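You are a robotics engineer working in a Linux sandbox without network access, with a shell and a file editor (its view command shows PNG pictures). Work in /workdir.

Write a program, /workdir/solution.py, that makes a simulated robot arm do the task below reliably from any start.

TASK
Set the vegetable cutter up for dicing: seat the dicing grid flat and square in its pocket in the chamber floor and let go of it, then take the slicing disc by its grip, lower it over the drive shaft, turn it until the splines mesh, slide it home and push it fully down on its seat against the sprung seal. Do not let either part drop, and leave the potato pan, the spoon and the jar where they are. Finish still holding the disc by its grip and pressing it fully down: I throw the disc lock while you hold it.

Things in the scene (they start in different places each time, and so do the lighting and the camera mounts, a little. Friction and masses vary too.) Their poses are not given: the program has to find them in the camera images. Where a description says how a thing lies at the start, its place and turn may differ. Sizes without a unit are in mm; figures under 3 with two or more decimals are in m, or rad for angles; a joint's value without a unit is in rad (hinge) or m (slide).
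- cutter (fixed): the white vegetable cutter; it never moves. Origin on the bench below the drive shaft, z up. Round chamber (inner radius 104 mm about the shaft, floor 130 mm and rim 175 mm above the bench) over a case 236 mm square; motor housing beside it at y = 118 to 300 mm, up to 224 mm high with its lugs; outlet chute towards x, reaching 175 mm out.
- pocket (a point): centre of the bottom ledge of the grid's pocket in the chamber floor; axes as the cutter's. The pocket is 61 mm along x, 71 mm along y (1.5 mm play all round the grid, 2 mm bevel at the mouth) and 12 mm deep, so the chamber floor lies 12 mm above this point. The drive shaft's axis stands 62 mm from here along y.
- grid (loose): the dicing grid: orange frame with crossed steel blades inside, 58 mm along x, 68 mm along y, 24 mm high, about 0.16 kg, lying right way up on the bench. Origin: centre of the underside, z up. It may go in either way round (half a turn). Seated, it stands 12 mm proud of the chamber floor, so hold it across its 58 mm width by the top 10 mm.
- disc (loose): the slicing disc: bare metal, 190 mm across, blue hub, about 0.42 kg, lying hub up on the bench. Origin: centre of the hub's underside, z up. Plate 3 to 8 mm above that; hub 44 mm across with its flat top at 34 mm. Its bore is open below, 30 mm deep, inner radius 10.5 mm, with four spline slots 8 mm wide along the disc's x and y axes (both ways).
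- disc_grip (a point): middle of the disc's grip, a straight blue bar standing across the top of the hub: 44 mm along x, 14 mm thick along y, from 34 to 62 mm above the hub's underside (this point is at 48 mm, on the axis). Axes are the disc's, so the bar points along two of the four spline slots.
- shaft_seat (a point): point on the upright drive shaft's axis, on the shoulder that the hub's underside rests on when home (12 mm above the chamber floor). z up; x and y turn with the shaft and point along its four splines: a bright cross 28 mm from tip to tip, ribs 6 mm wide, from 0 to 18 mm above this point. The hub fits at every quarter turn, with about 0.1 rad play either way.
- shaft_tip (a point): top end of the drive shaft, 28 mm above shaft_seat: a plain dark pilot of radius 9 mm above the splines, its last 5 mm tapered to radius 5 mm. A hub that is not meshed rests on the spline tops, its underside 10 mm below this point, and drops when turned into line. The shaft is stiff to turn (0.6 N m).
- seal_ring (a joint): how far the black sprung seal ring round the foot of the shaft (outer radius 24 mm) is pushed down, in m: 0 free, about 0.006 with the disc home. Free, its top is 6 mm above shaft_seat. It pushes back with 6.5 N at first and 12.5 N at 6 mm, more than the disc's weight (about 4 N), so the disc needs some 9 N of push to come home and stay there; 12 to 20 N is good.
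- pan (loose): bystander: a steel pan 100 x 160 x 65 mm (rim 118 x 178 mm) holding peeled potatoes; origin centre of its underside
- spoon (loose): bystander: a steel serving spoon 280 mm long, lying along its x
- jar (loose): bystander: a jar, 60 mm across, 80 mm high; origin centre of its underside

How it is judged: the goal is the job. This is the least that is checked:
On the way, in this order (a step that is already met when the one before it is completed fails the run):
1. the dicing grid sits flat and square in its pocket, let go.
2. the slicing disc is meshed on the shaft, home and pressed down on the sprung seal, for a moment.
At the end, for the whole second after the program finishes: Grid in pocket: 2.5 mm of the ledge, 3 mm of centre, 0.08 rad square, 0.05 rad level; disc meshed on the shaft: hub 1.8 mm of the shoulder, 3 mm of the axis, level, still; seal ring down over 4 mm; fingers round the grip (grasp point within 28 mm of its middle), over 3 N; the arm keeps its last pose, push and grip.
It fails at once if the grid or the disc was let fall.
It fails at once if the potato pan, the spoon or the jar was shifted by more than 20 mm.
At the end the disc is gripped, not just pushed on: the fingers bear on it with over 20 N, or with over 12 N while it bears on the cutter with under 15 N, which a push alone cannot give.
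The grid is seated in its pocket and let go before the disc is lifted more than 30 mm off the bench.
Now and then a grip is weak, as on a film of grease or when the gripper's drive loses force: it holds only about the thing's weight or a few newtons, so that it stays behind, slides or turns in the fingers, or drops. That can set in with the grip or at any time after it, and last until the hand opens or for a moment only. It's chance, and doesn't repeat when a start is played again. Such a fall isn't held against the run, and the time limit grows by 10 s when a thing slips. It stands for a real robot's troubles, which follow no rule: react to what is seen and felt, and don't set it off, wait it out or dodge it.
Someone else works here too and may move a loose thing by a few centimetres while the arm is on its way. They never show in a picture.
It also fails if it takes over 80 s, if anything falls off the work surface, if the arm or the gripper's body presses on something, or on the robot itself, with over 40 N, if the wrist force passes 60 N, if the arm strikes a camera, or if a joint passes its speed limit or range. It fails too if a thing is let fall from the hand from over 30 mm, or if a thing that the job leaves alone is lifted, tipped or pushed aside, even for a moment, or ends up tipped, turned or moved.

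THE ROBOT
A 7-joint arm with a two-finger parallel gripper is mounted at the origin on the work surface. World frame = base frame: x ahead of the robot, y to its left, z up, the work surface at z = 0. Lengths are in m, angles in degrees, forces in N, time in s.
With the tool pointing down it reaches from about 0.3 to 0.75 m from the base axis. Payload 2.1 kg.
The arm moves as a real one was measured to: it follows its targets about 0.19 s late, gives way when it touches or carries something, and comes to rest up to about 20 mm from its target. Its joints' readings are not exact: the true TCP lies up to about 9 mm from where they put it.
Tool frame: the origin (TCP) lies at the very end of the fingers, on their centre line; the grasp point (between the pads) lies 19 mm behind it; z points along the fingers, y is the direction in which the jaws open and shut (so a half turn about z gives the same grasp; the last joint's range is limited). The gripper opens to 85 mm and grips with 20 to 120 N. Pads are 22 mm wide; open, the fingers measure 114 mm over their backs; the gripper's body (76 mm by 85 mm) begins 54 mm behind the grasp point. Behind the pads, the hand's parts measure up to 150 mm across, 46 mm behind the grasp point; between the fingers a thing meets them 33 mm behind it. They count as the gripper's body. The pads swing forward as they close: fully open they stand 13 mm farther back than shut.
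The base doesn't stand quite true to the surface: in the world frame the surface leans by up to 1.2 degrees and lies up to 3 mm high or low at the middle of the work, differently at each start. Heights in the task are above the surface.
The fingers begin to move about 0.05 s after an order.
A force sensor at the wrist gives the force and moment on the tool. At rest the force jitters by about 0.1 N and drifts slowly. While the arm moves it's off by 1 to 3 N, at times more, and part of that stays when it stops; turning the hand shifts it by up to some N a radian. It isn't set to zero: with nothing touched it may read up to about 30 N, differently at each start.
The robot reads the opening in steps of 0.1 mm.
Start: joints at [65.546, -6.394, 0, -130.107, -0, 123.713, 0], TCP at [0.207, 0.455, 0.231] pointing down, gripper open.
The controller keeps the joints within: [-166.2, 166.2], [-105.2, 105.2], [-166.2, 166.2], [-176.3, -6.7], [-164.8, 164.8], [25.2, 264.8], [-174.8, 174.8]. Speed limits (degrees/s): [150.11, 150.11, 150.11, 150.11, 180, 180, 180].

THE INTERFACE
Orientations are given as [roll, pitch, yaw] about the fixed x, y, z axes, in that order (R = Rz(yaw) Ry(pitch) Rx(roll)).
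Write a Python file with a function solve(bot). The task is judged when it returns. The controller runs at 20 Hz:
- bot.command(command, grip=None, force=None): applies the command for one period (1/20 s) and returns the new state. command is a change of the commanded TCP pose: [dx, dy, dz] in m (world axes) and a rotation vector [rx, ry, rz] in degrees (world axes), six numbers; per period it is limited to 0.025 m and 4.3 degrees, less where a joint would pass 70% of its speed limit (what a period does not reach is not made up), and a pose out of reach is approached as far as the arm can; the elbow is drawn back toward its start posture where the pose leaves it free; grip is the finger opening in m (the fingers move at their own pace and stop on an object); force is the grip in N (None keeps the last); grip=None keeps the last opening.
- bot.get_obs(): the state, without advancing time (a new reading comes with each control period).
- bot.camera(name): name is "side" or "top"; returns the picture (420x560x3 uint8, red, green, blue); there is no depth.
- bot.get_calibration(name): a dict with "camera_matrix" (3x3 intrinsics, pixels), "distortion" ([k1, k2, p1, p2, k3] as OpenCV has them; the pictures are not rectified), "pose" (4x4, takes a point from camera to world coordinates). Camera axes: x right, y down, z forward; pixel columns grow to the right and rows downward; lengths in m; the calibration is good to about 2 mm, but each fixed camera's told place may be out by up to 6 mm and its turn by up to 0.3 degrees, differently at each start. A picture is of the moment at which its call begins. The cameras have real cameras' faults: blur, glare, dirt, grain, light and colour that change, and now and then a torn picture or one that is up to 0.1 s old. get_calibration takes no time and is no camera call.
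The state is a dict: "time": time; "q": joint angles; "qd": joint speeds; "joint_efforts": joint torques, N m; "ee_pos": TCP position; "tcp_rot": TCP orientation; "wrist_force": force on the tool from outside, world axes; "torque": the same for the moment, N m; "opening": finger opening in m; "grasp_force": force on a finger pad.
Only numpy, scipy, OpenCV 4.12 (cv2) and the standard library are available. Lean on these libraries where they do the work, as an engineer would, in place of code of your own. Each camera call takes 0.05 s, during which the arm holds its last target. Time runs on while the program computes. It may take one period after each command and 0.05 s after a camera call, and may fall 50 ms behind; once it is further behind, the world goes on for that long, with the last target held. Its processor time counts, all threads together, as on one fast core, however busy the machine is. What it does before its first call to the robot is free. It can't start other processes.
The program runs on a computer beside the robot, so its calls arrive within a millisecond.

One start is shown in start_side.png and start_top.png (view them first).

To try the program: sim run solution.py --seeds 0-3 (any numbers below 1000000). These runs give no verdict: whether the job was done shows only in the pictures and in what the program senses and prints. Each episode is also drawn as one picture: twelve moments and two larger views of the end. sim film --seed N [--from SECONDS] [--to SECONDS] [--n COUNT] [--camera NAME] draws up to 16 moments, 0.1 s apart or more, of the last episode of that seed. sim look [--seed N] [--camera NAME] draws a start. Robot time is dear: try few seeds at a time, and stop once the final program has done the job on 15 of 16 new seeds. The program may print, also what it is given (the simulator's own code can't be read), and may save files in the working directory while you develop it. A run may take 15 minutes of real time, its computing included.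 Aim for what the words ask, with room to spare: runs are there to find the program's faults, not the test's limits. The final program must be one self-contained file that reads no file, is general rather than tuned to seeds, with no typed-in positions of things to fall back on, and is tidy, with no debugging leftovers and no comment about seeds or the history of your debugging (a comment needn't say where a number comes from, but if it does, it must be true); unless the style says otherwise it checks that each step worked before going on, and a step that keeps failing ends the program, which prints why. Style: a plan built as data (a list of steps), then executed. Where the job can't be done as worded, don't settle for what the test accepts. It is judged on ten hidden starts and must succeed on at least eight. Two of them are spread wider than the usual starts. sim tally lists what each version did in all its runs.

View /workdir/start_side.png

View /workdir/start_top.png

```bash
cd /workdir; ls -la; sim --help; nproc; python3 -c "import cv2,scipy,numpy;print(cv2.__version__,scipy.__version__,numpy.__version__)"; pip list 2>/dev/null
```

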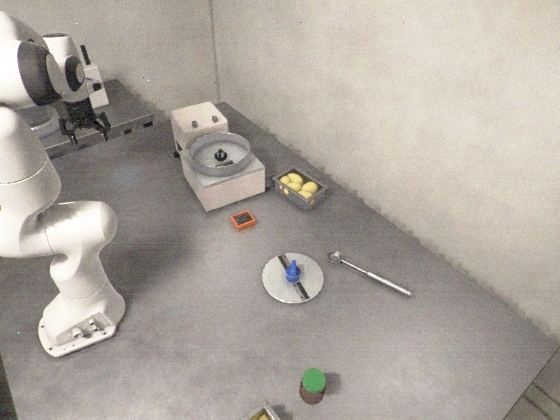

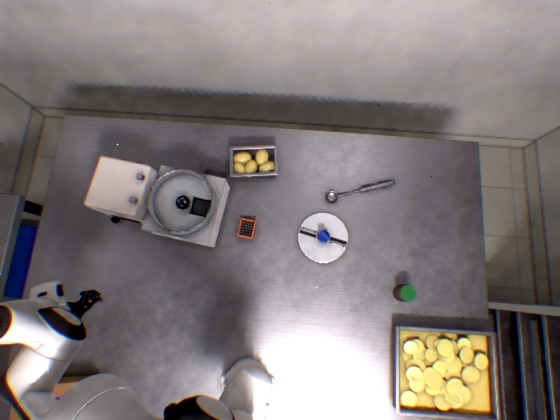

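```text
total 672
drwxr-xr-x  3 agent agent   4096 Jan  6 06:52 .
drwxr-xr-x 23 root  root    4096 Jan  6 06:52 ..
drwxr-xr-x  2 agent agent   4096 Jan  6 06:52 pics
-rw-r--r--  1 agent agent 408214 Jan  1  1970 start_side.png
-rw-r--r--  1 agent agent 265714 Jan  1  1970 start_top.png
usage: sim [-h] {run,look,film,tally} ...

positional arguments:
  {run,look,film,tally}

options:
  -h, --help            show this help message and exit
4
4.12.0 1.16.1 2.3.5
```

```bash
cd /workdir; for c in run look film tally; do sim $c --help; done; ls pics; python3 -c "
import cv2
for n in ['side','top']:
    im=cv2.imread(f'start_{n}.png');print(im.shape)
    c=im[90:320,150:380] if n=='side' else im[120:280,70:360]
    cv2.imwrite(f'/tmp/z_{n}.png',cv2.resize(c,None,fx=5,fy=5,interpolation=cv2.INTER_CUBIC))
"
```

View /tmp/z_side.png

View /tmp/z_top.png

```text
usage: sim run [-h] [--seeds SEEDS] [--film] program

positional arguments:
  program

options:
  -h, --help     show this help message and exit
  --seeds SEEDS
  --film
usage: sim look [-h] [--seed SEED] [--camera CAMERA]

options:
  -h, --help       show this help message and exit
  --seed SEED
  --camera CAMERA
usage: sim film [-h] [--seed SEED] [--from START] [--to STOP] [--n N]
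                [--camera CAMERA]

options:
  -h, --help       show this help message and exit
  --seed SEED
  --from START
  --to STOP
  --n N
  --camera CAMERA
usage: sim tally [-h] [program]

positional arguments:
  program

options:
  -h, --help  show this help message and exit
(420, 560, 3)
(420, 560, 3)
```

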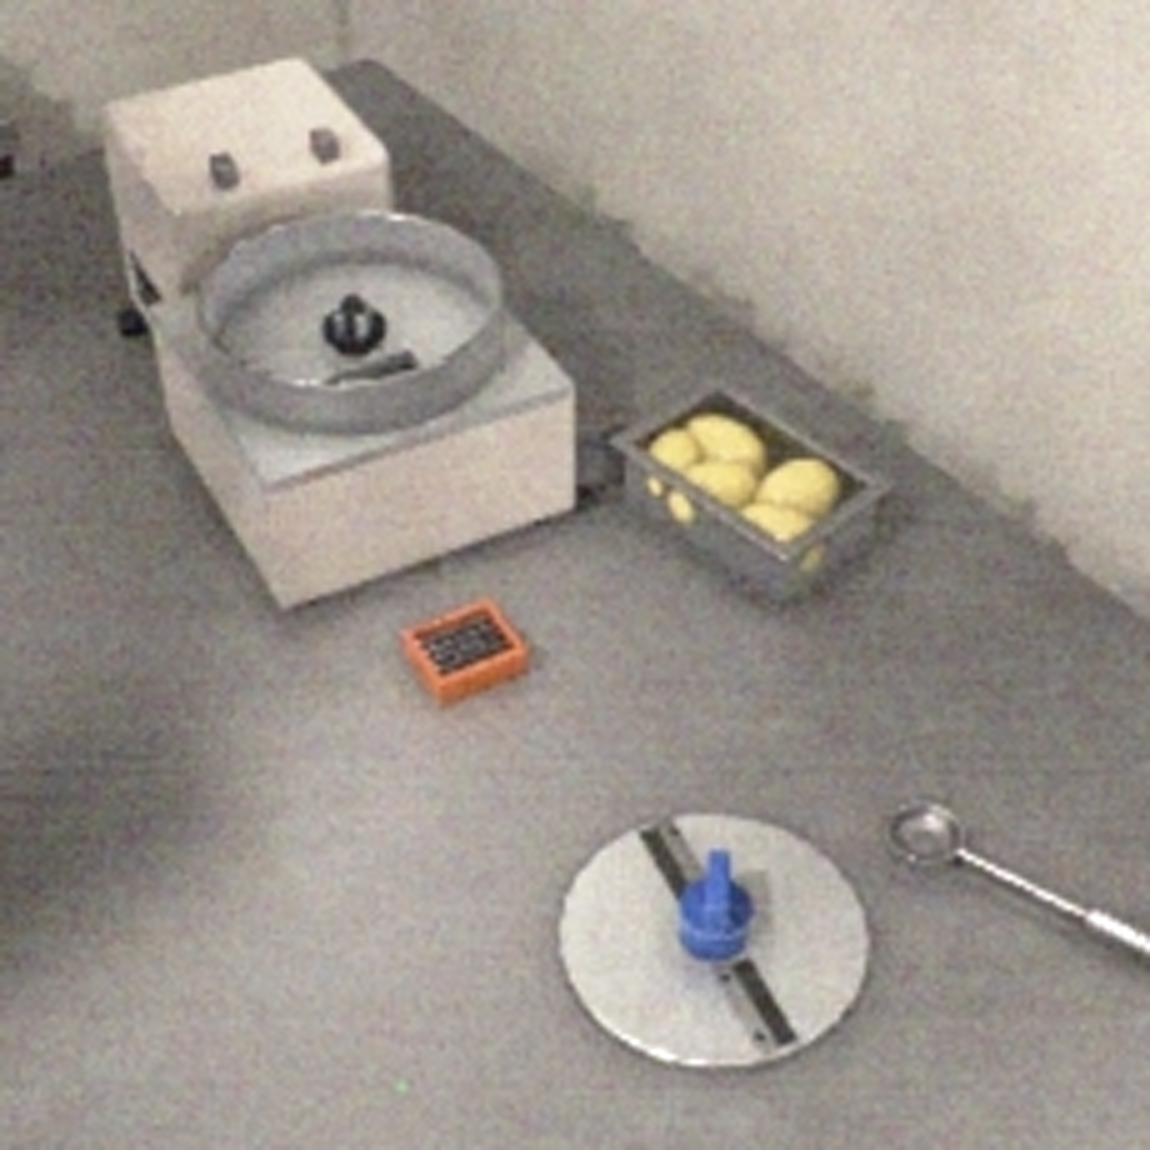

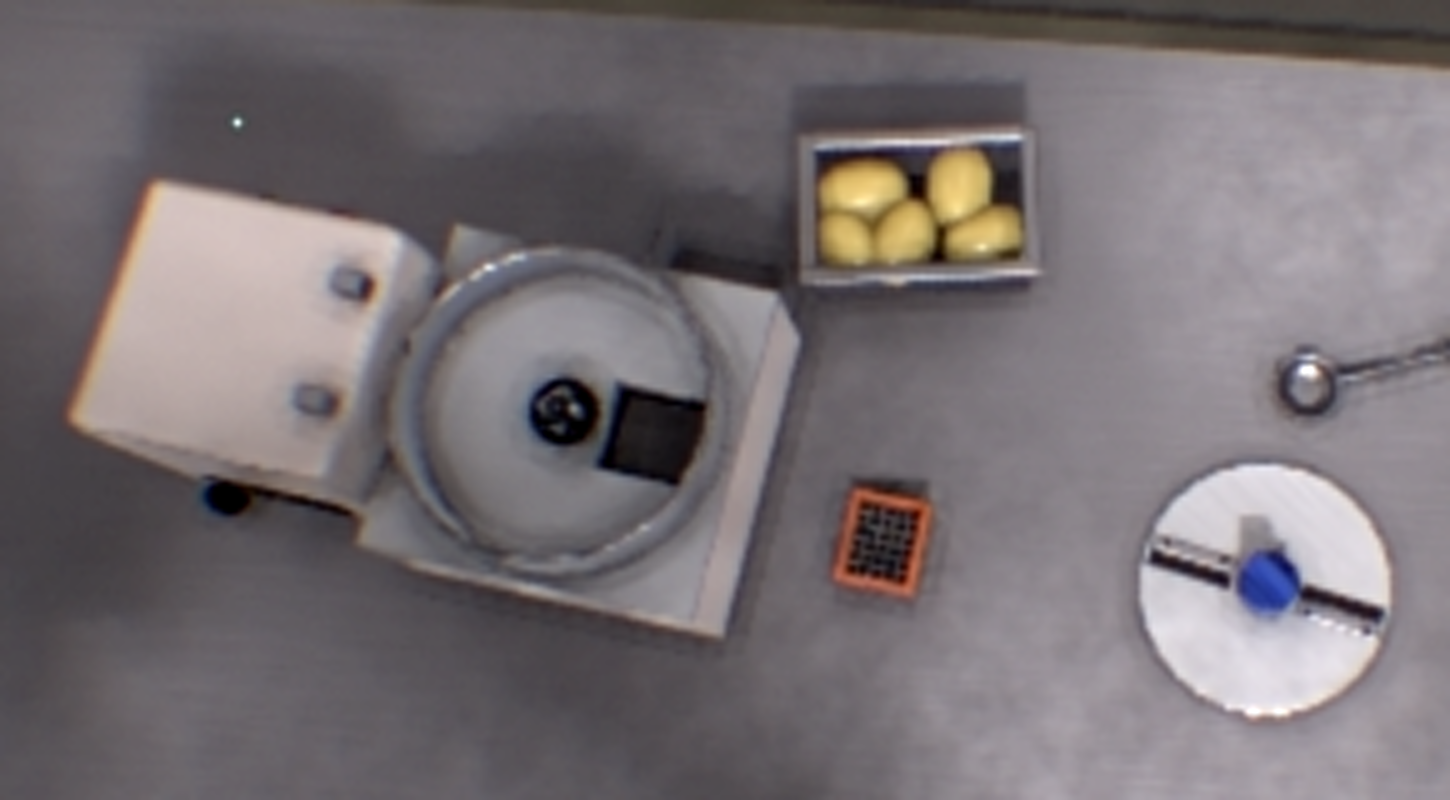

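```bash
cd /workdir; mkdir -p dev data; cat > dev/collect.py <<'E'
import numpy as np, pickle, os, time
def solve(bot):
    d={'cal':{n:bot.get_calibration(n) for n in('side','top')},'side':[],'top':[],'obs':bot.get_obs()}
    for i in range(8):
        for n in('side','top'): d[n].append(bot.camera(n))
    k=len(os.listdir('/workdir/data'))
    tag='%.5f'%d['cal']['top']['pose'][0][3]
    pickle.dump(d,open(f'/workdir/data/s_{tag}.pkl','wb'))
    print(tag)
    np.set_printoptions(precision=4,suppress=True)
    print(d['cal']); print(d['obs'])
E
time sim run dev/collect.py --seeds 0-1; ls data pics
```

```text
seed 0: ran (2.1 s)
  peaks (forces smoothed over 0.04 s; joint_speed as a share of its limit): {'wrist_N': 0.03, 'joint_speed': 0.0}
  printed:
    0.32822
    {'side': {'camera_matrix': array([[379.8462,   0.    , 276.07  ],
           [  0.    , 379.3737, 211.2325],
           [  0.    ,   0.    ,   1.    ]]), 'distortion': array([-0.0552,  0.0623, -0.0002,  0.0015, -0.0211]), 'pose': array([[ 0.7758, -0.431 ,  0.4608,  0.0404],
           [-0.631 , -0.5278,  0.5686, -0.7736],
           [-0.0018, -0.7319, -0.6814,  0.9323],
           [ 0.    ,  0.    ,  0.    ,  1.    ]])}, 'top': {'camera_matrix': array([[341.2937,   0.    , 281.1888],
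           [  0.    , 340.9525, 210.3487],
           [  0.    ,   0.    ,   1.    ]]), 'distortion': array([-0.0533,  0.0613,  0.0001,  0.0002, -0.0203]), 'pose': array([[-0.0239, -0.975 ,  0.2208,  0.3282],
           [-0.9996,  0.0263,  0.0077, -0.1068],
           [-0.0134, -0.2206, -0.9753,  1.271 ],
           [ 0.    ,  0.    ,  0.    ,  1.    ]])}}
    {'time': 0.0, 'q': array([  65.5454,   -6.0415,    0.0019, -130.0719,   -0.0005,  123.7153,
              0.0019]), 'qd': array([-0.1103, -0.046 , -0.0969, -0.0135,  0.0516,  0.163 ,  0.0054]), 'joint_efforts': array([ -0.1385, -28.0049,  -0.2592,  23.2582,   0.6582,   2.5196,
            -0.0595]), 'ee_pos': array([0.2068, 0.4548, 0.2285]), 'tcp_rot': array([179.9994,   0.315 ,  65.5457]), 'wrist_force': array([  3.3715,   6.4188, -10.7476]), 'torque': array([ 0.1482, -0.2024, -0.0776]), 'grasp_force': 0.0, 'opening': 0.08537600000000001}
seed 1: ran (2.1 s)
  peaks (forces smoothed over 0.04 s; joint_speed as a share of its limit): {'wrist_N': 0.05, 'joint_speed': 0.0}
  printed:
    0.33167
    {'side': {'camera_matrix': array([[379.8462,   0.    , 276.07  ],
           [  0.    , 379.3737, 211.2325],
           [  0.    ,   0.    ,   1.    ]]), 'distortion': array([-0.0552,  0.0623, -0.0002,  0.0015, -0.0211]), 'pose': array([[ 0.7594, -0.4748,  0.4449,  0.0555],
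           [-0.6499, -0.5202,  0.5541, -0.7478],
           [-0.0317, -0.7099, -0.7036,  0.9609],
           [ 0.    ,  0.    ,  0.    ,  1.    ]])}, 'top': {'camera_matrix': array([[341.2937,   0.    , 281.1888],
           [  0.    , 340.9525, 210.3487],
           [  0.    ,   0.    ,   1.    ]]), 'distortion': array([-0.0533,  0.0613,  0.0001,  0.0002, -0.0203]), 'pose': array([[-0.0385, -0.9764,  0.2123,  0.3317],
           [-0.9992,  0.0393, -0.0003, -0.0807],
           [-0.0081, -0.2122, -0.9772,  1.2936],
           [ 0.    ,  0.    ,  0.    ,  1.    ]])}}
    {'time': 0.0, 'q': array([  65.5466,   -6.0374,    0.0002, -130.0728,   -0.0003,  123.7189,
             -0.0005]), 'qd': array([-0.0989,  0.0073,  0.1322,  0.1202,  0.0704,  0.0943,  0.0881]), 'joint_efforts': array([ -0.4139, -27.5428,  -0.5612,  23.4248,   0.6682,   2.5599,
            -0.0602]), 'ee_pos': array([0.2068, 0.4548, 0.2285]), 'tcp_rot': array([179.9997,   0.3165,  65.5475]), 'wrist_force': array([ 0.939 , -6.1629, -2.7726]), 'torque': array([-0.0619,  0.0119, -0.0751]), 'grasp_force': 0.0, 'opening': 0.08537600000000001}
2 run
data:
s_0.32822.pkl
s_0.33167.pkl

pics:

real	0m39.901s
user	0m0.048s
sys	0m0.027s
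```

```bash
cd /workdir; sed -i 's/range(8)/range(4)/; /print(d\[/d' dev/collect.py; time sim run dev/collect.py --seeds 2-15 | grep -v peaks | paste - - - ; ls pics
```

```text
seed 2: ran (1.7 s)	  printed:	    0.31715
seed 3: ran (1.7 s)	  printed:	    0.30909
seed 4: ran (1.7 s)	  printed:	    0.32656
seed 5: ran (1.7 s)	  printed:	    0.32070
seed 6: ran (1.7 s)	  printed:	    0.36572
seed 7: ran (1.7 s)	  printed:	    0.29515
seed 8: ran (1.7 s)	  printed:	    0.35118
seed 9: ran (1.7 s)	  printed:	    0.33806
seed 10: ran (1.7 s)	  printed:	    0.36479
seed 11: ran (1.7 s)	  printed:	    0.30715
seed 12: ran (1.7 s)	  printed:	    0.31302
seed 13: ran (1.7 s)	  printed:	    0.35965
seed 14: ran (1.7 s)	  printed:	    0.32956
seed 15: ran (1.7 s)	  printed:	    0.31307
14 run		

real	1m57.083s
user	0m0.104s
sys	0m0.042s
```

```bash
cd /workdir; python3 - <<'E'
import os,pickle,cv2,numpy as np
tags="0.32822 0.33167 0.31715 0.30909 0.32656 0.32070 0.36572 0.29515 0.35118 0.33806 0.36479 0.30715 0.31302 0.35965 0.32956 0.31307".split()
for i,t in enumerate(tags): os.rename(f'data/s_{t}.pkl',f'data/start{i}.pkl')
for n in('top','side'):
    ims=[]
    for i in range(16):
        d=pickle.load(open(f'data/start{i}.pkl','rb'))
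        im=d[n][0][:,:,::-1]
        im=(im[70:370,30:480] if n=='top' else im[60:360,80:530]).copy()
        cv2.putText(im,str(i),(5,20),0,.7,(0,0,255),2);ims.append(im)
    cv2.imwrite(f'/tmp/m_{n}.png',np.vstack([np.hstack(ims[r*4:r*4+4]) for r in range(4)]))
E
```

View /tmp/m_top.png

View /tmp/m_side.png

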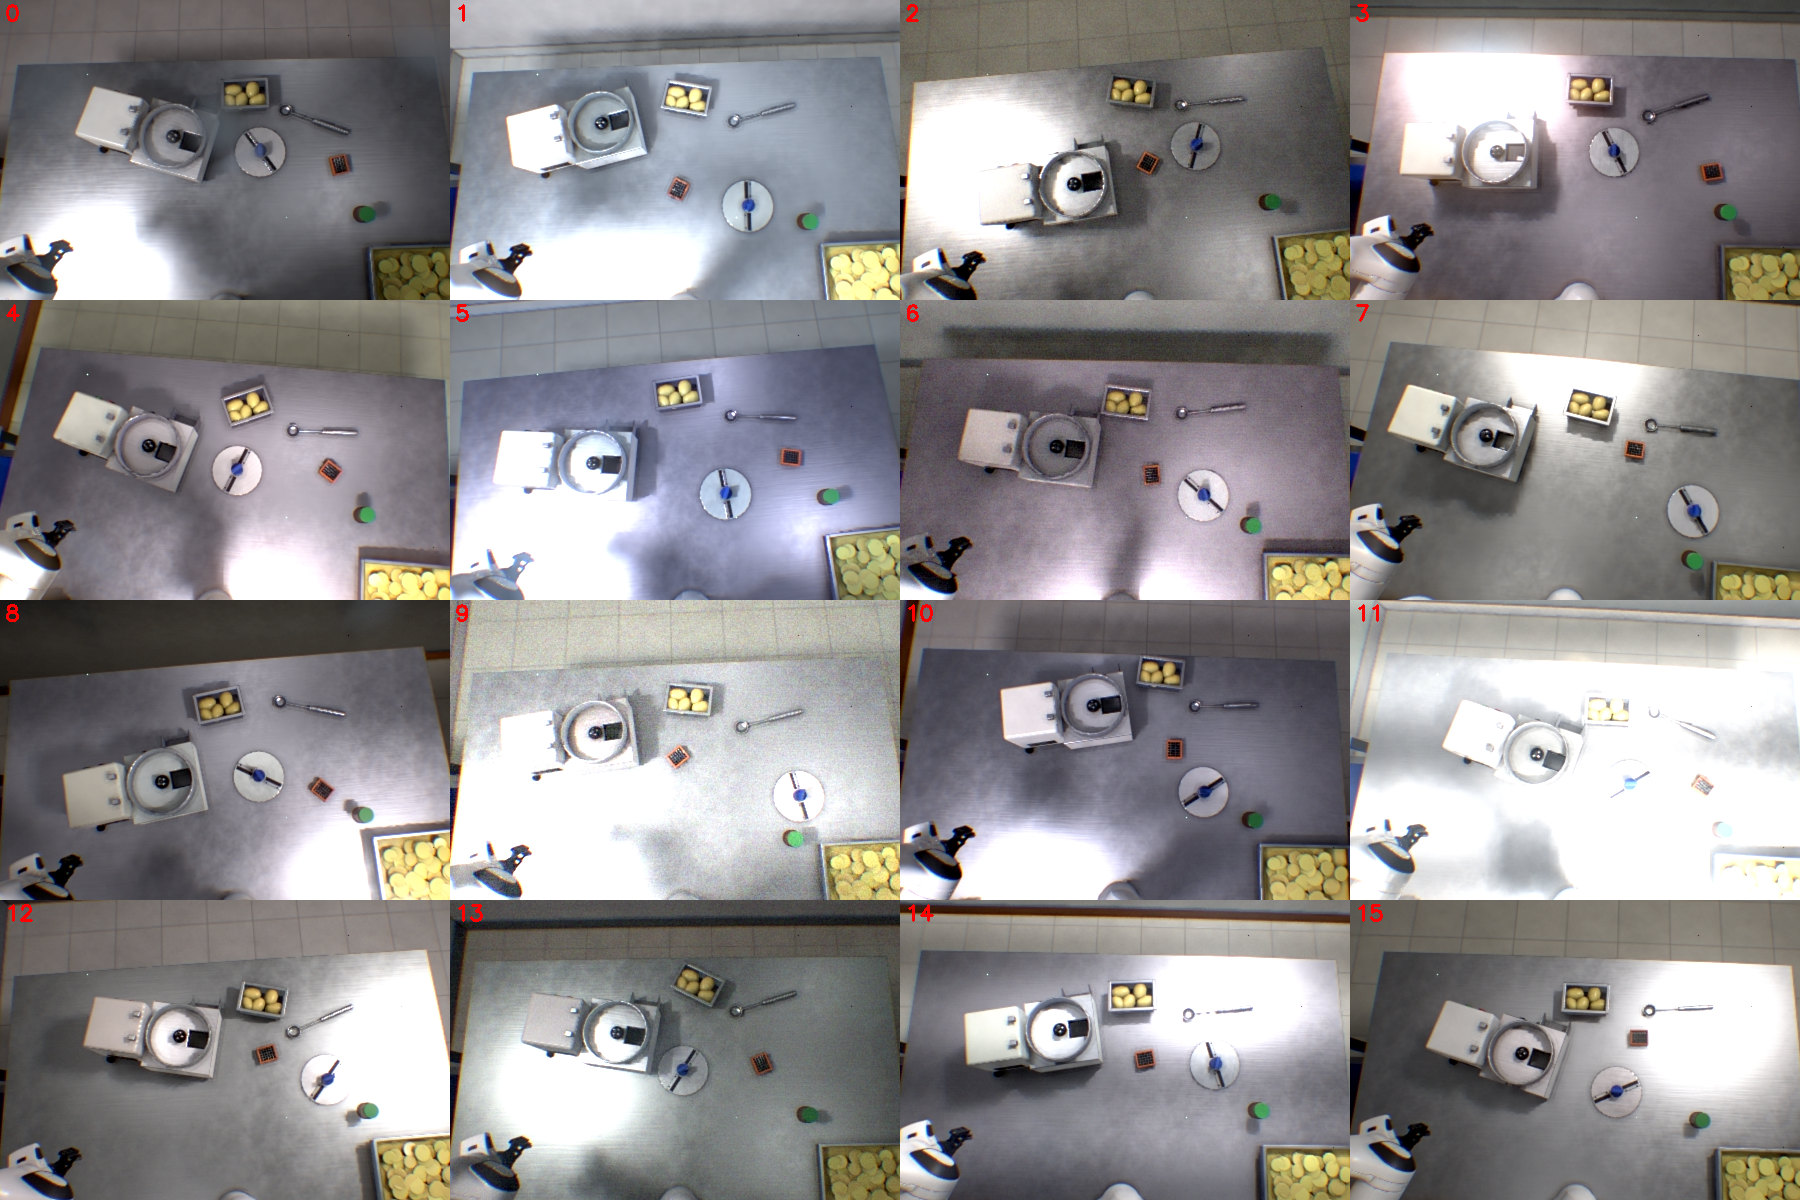

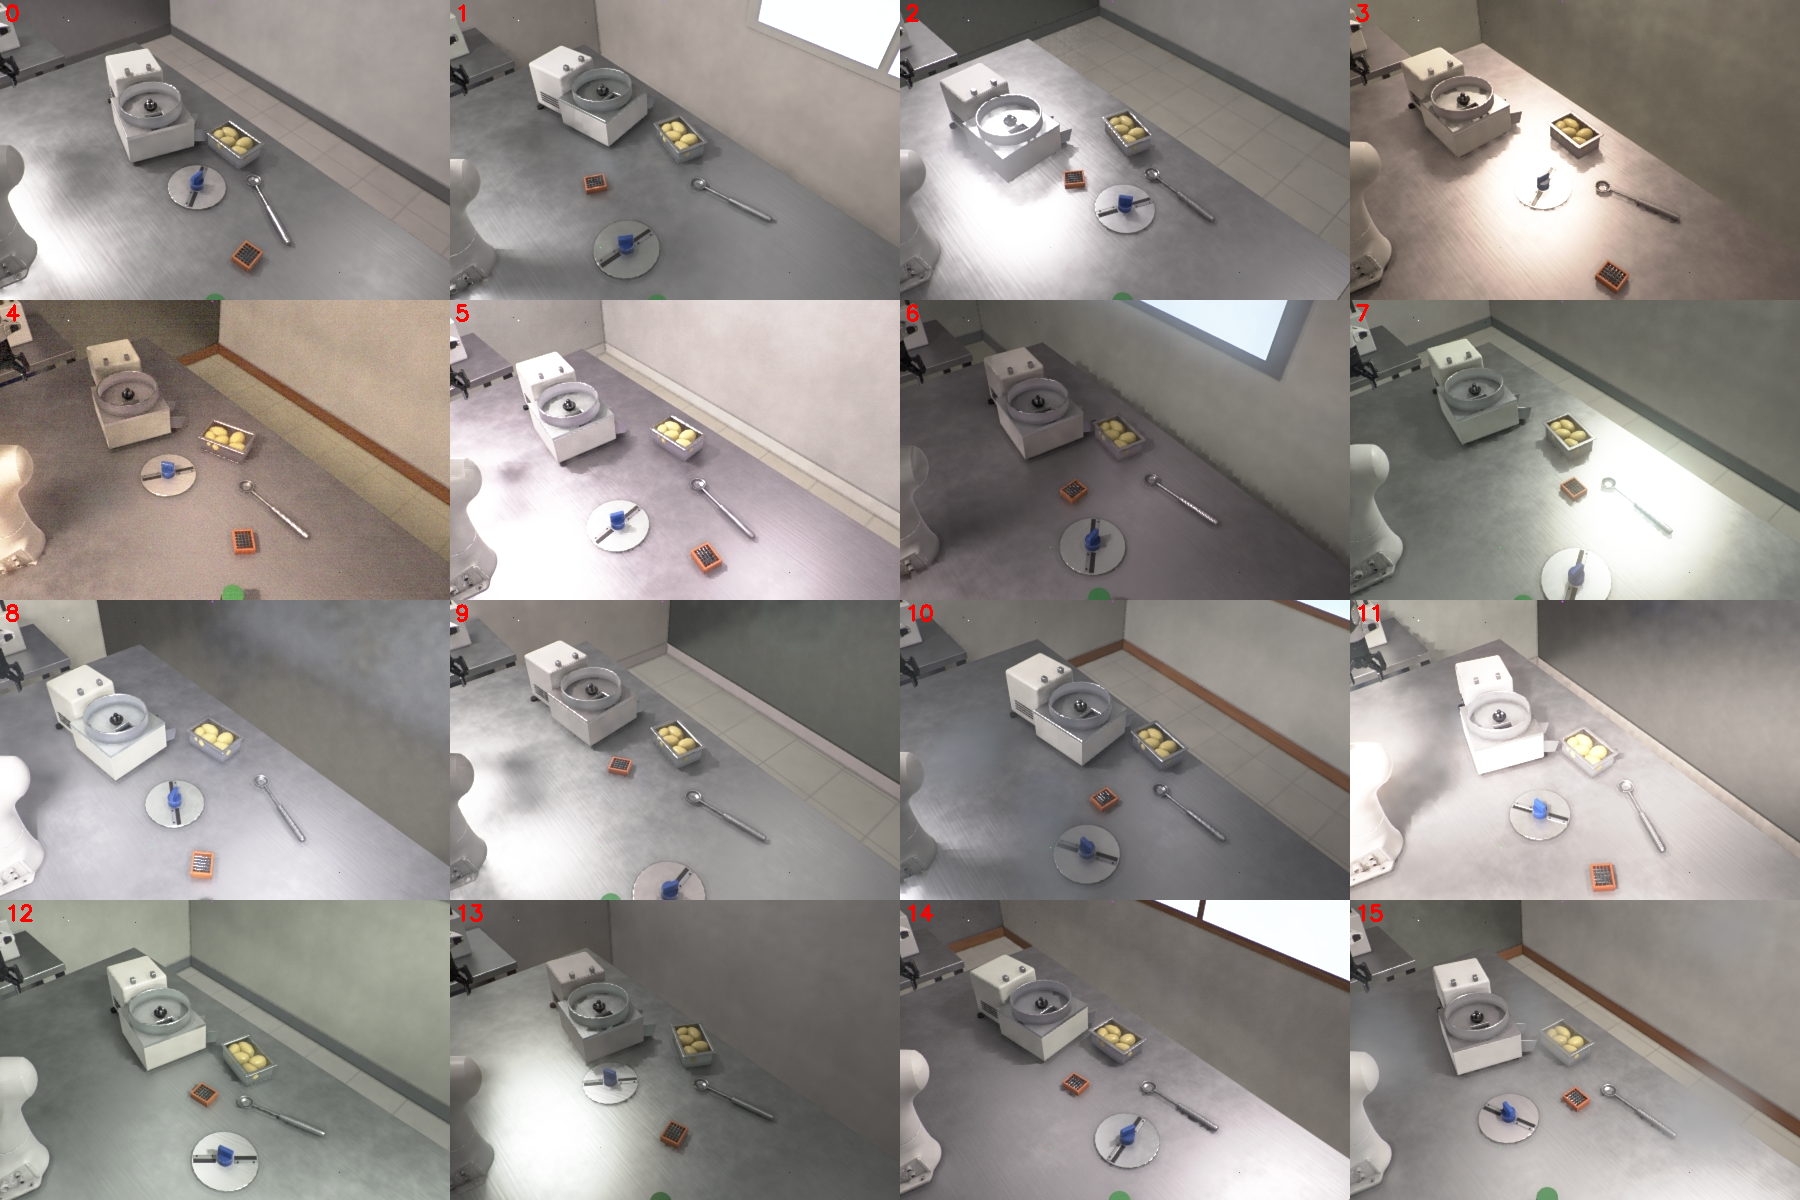

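```bash
cd /workdir; cat > dev/util.py <<'E'
import pickle,cv2,numpy as np
def load(i): return pickle.load(open(f'/workdir/data/start{i}.pkl','rb'))
def proj(cal,P):
    T=np.linalg.inv(np.array(cal['pose']));p=P@T[:3,:3].T+T[:3,3]
    x=p[...,0]/p[...,2];y=p[...,1]/p[...,2];k1,k2,p1,p2,k3=cal['distortion'];r=x*x+y*y
    f=1+r*(k1+r*(k2+r*k3));K=cal['camera_matrix']
    return np.stack([K[0][0]*(x*f+2*p1*x*y+p2*(r+2*x*x))+K[0][2],K[1][1]*(y*f+p1*(r+2*y*y)+2*p2*x*y)+K[1][2]],-1)
def back(cal,uv,z):
    n=cv2.undistortPoints(np.array(uv,float).reshape(1,1,2),np.array(cal['camera_matrix']),np.array(cal['distortion'])).ravel()
    T=np.array(cal['pose']);d=T[:3,:3]@[*n,1];return T[:3,3]+d*(z-T[2,3])/d[2]
def mean(d,n): return np.mean(d[n],0).astype(np.float32)
def grid(ims,c):
    ims=list(ims)
    while len(ims)%c: ims.append(ims[0]*0)
    return np.vstack([np.hstack(ims[r:r+c]) for r in range(0,len(ims),c)])
def crop(im,uv,h,s):
    M=np.array([[s,0,h*s-uv[0]*s],[0,s,h*s-uv[1]*s]],float)
    return np.clip(cv2.warpAffine(im,M,(2*h*s,2*h*s),flags=cv2.INTER_CUBIC),0,255).astype(np.uint8)[:,:,::-1].copy()
E
cd dev; python3 - <<'E'
from util import *
sh={0:(175,136),1:(151,124),2:(174,184),3:(146,153),7:(136,136),8:(162,182),11:(187,154),14:(161,130)}
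ims=[]
for i in [0,3,8,11,14,7]:
    d=load(i);P=back(d['cal']['top'],np.add(sh[i],(30,70)),.148);print(P)
    for n in('top','side'):
        ims.append(crop(mean(d,n),proj(d['cal'][n],P+[0,.05,-.02]),75,3))
cv2.imwrite('/tmp/a.png',grid(ims,4))
ims=[]
for i in range(16):
    d=load(i);im=mean(d,'top');b=cv2.GaussianBlur(im[...,2]-(im[...,0]+im[...,1])/2,(0,0),3);b[:,:150]=0;b[:140]=0;b[330:]=0
    v,u=np.unravel_index(b.argmax(),b.shape);P=back(d['cal']['top'],(u,v),.04)
    for n in('top','side'):
        ims.append(crop(mean(d,n),proj(d['cal'][n],P-[0,0,.02]),37,4))
cv2.imwrite('/tmp/b.png',grid(ims[:24],6))
E
```

View /tmp/a.png

View /tmp/b.png

```text
[0.60465961 0.16094916 0.148     ]
[0.5080554  0.28735202 0.148     ]
[0.46876685 0.20711376 0.148     ]
[0.51399971 0.14297281 0.148     ]
[0.58831726 0.21887911 0.148     ]
[0.55202736 0.3206291  0.148     ]
```

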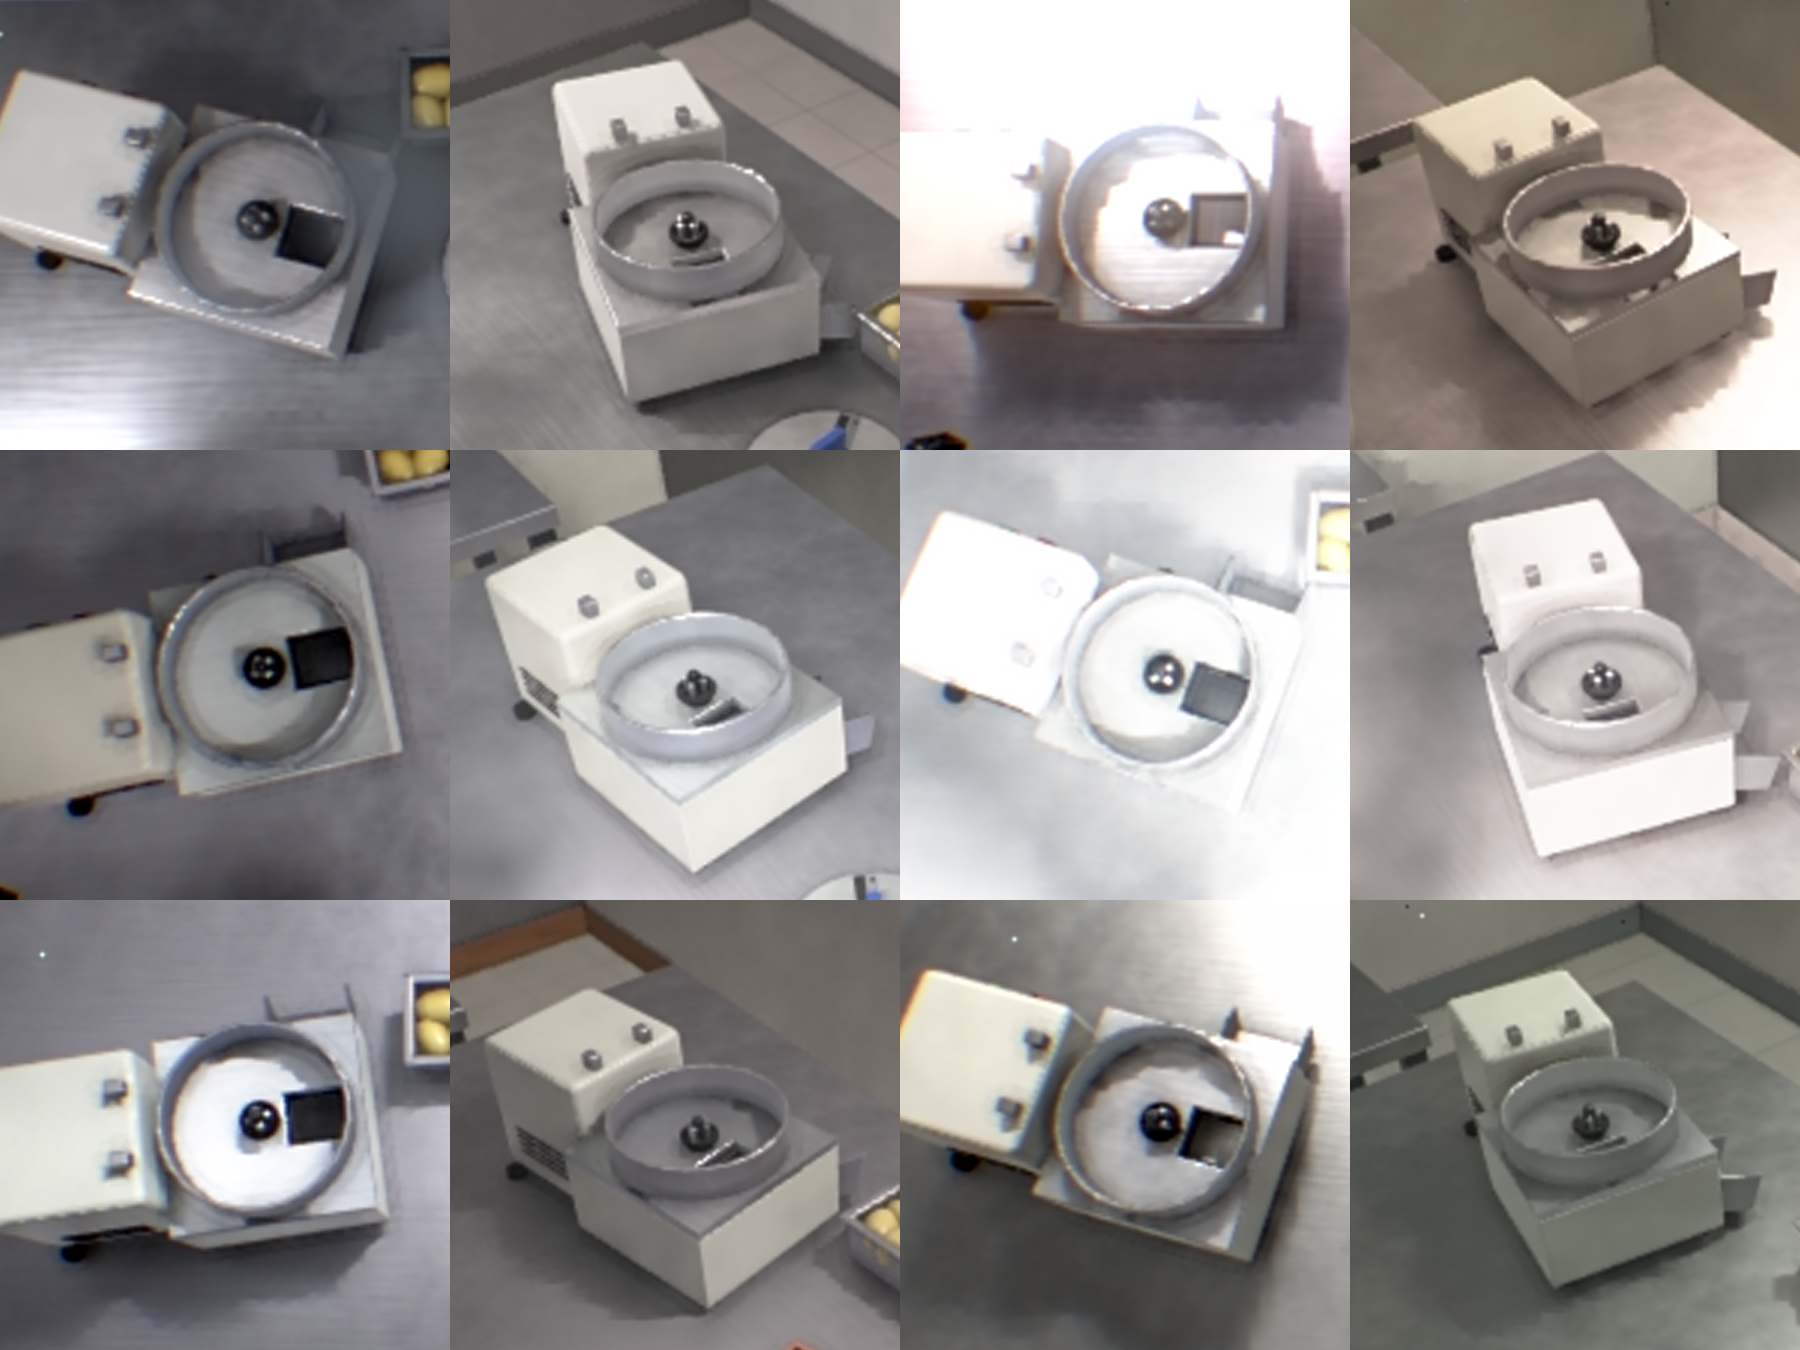

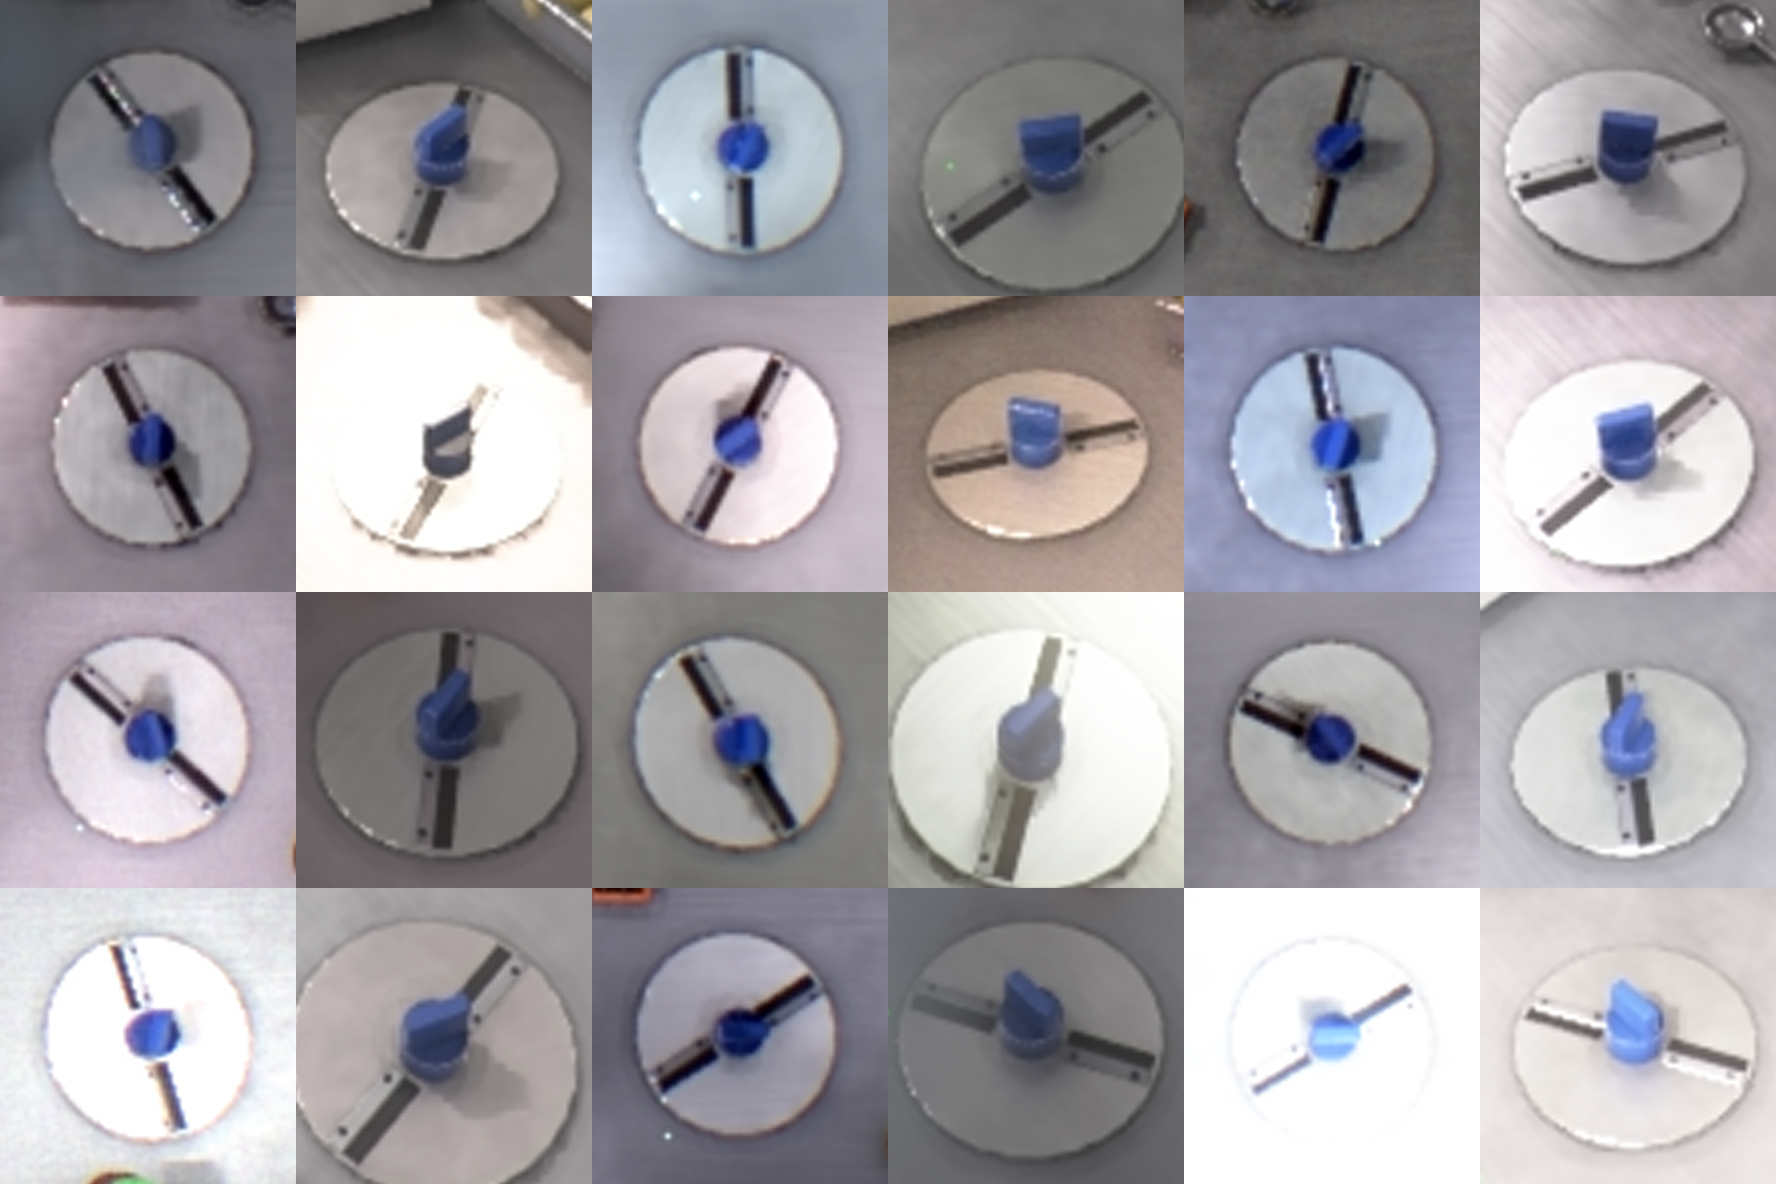

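```bash
cd /workdir; cat > dev/exp1.py <<'E'
import numpy as np, pickle
from scipy.spatial.transform import Rotation as R
def solve(bot):
    o=bot.get_obs(); L=[]; imgs={}
    S={'p':np.array(o['ee_pos']),'R':R.from_euler('xyz',o['tcp_rot'],degrees=True),'o':o,'tag':''}
    def step(p,Rt=None,grip=None):
        Rt=Rt or S['R']
        o=bot.command([*(p-S['p']),*np.degrees((Rt*S['R'].inv()).as_rotvec())],grip=grip)
        S.update(p=np.array(p),R=Rt,o=o);L.append(dict(o,cmd=np.array(p),cmdR=Rt.as_matrix(),tag=S['tag']))
    def move(p,yaw,T,hold=1.0,grip=None):
        p0,R0=S['p'],S['R'];rv=(R.from_euler('xyz',[180,0,yaw],degrees=True)*R0.inv()).as_rotvec();n=int(T*20)
        for i in range(1,n+1):
            s=i/n;s=s*s*(3-2*s);step(p0+s*(np.array(p)-p0),R.from_rotvec(rv*s)*R0,grip)
        for i in range(int(hold*20)):step(S['p'])
    def snap(k): imgs[k]={n:bot.camera(n) for n in('top','side')};imgs[k]['obs']=bot.get_obs()
    S['tag']='big'
    move([.25,.42,.33],60,1,0)
    move([.585,.10,.30],70,2.5)
    move([.585,.10,.21],70,1,grip=.058);snap('pocket')
    move([.585,.10,.30],70,1,0)
    move([.45,-.15,.12],0,2.5);snap('free')
    S['tag']='steps'
    for ax in range(3):
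        for sg in(1,-1):
            for i in range(40):
                p=S['p'].copy();p[ax]+=sg*.0005;step(p)
            for i in range(10):step(S['p'])
    S['tag']='yaw'
    move(S['p'],10,2,.5);move(S['p'],0,2,.5)
    S['tag']='down'
    move([.45,-.15,.035],0,1,grip=0.0)
    f0=S['o']['wrist_force'][2]
    for i in range(120):
        step(S['p']-[0,0,.001])
        if S['o']['wrist_force'][2]-f0>20:break
    for i in range(15):step(S['p'])
    S['tag']='up'
    for i in range(50):step(S['p']+[0,0,.001])
    move([.54,-.43,.07],20,2,.5,grip=.085);snap('grid')
    pickle.dump((L,imgs),open('/workdir/data/exp1.pkl','wb'))
E
time sim run dev/exp1.py --seeds 0; python3 -c "import matplotlib"
```

```text
seed 0: ran (43.35 s)
  peaks (forces smoothed over 0.04 s; joint_speed as a share of its limit): {'wrist_N': 23.16, 'joint_speed': 0.25}
seed 0 drawn, picture: /workdir/pics/film_17_0.png
1 run

real	2m10.191s
user	0m0.081s
sys	0m0.025s
Traceback (most recent call last):
  File "<string>", line 1, in <module>
    import matplotlib
ModuleNotFoundError: No module named 'matplotlib'
```

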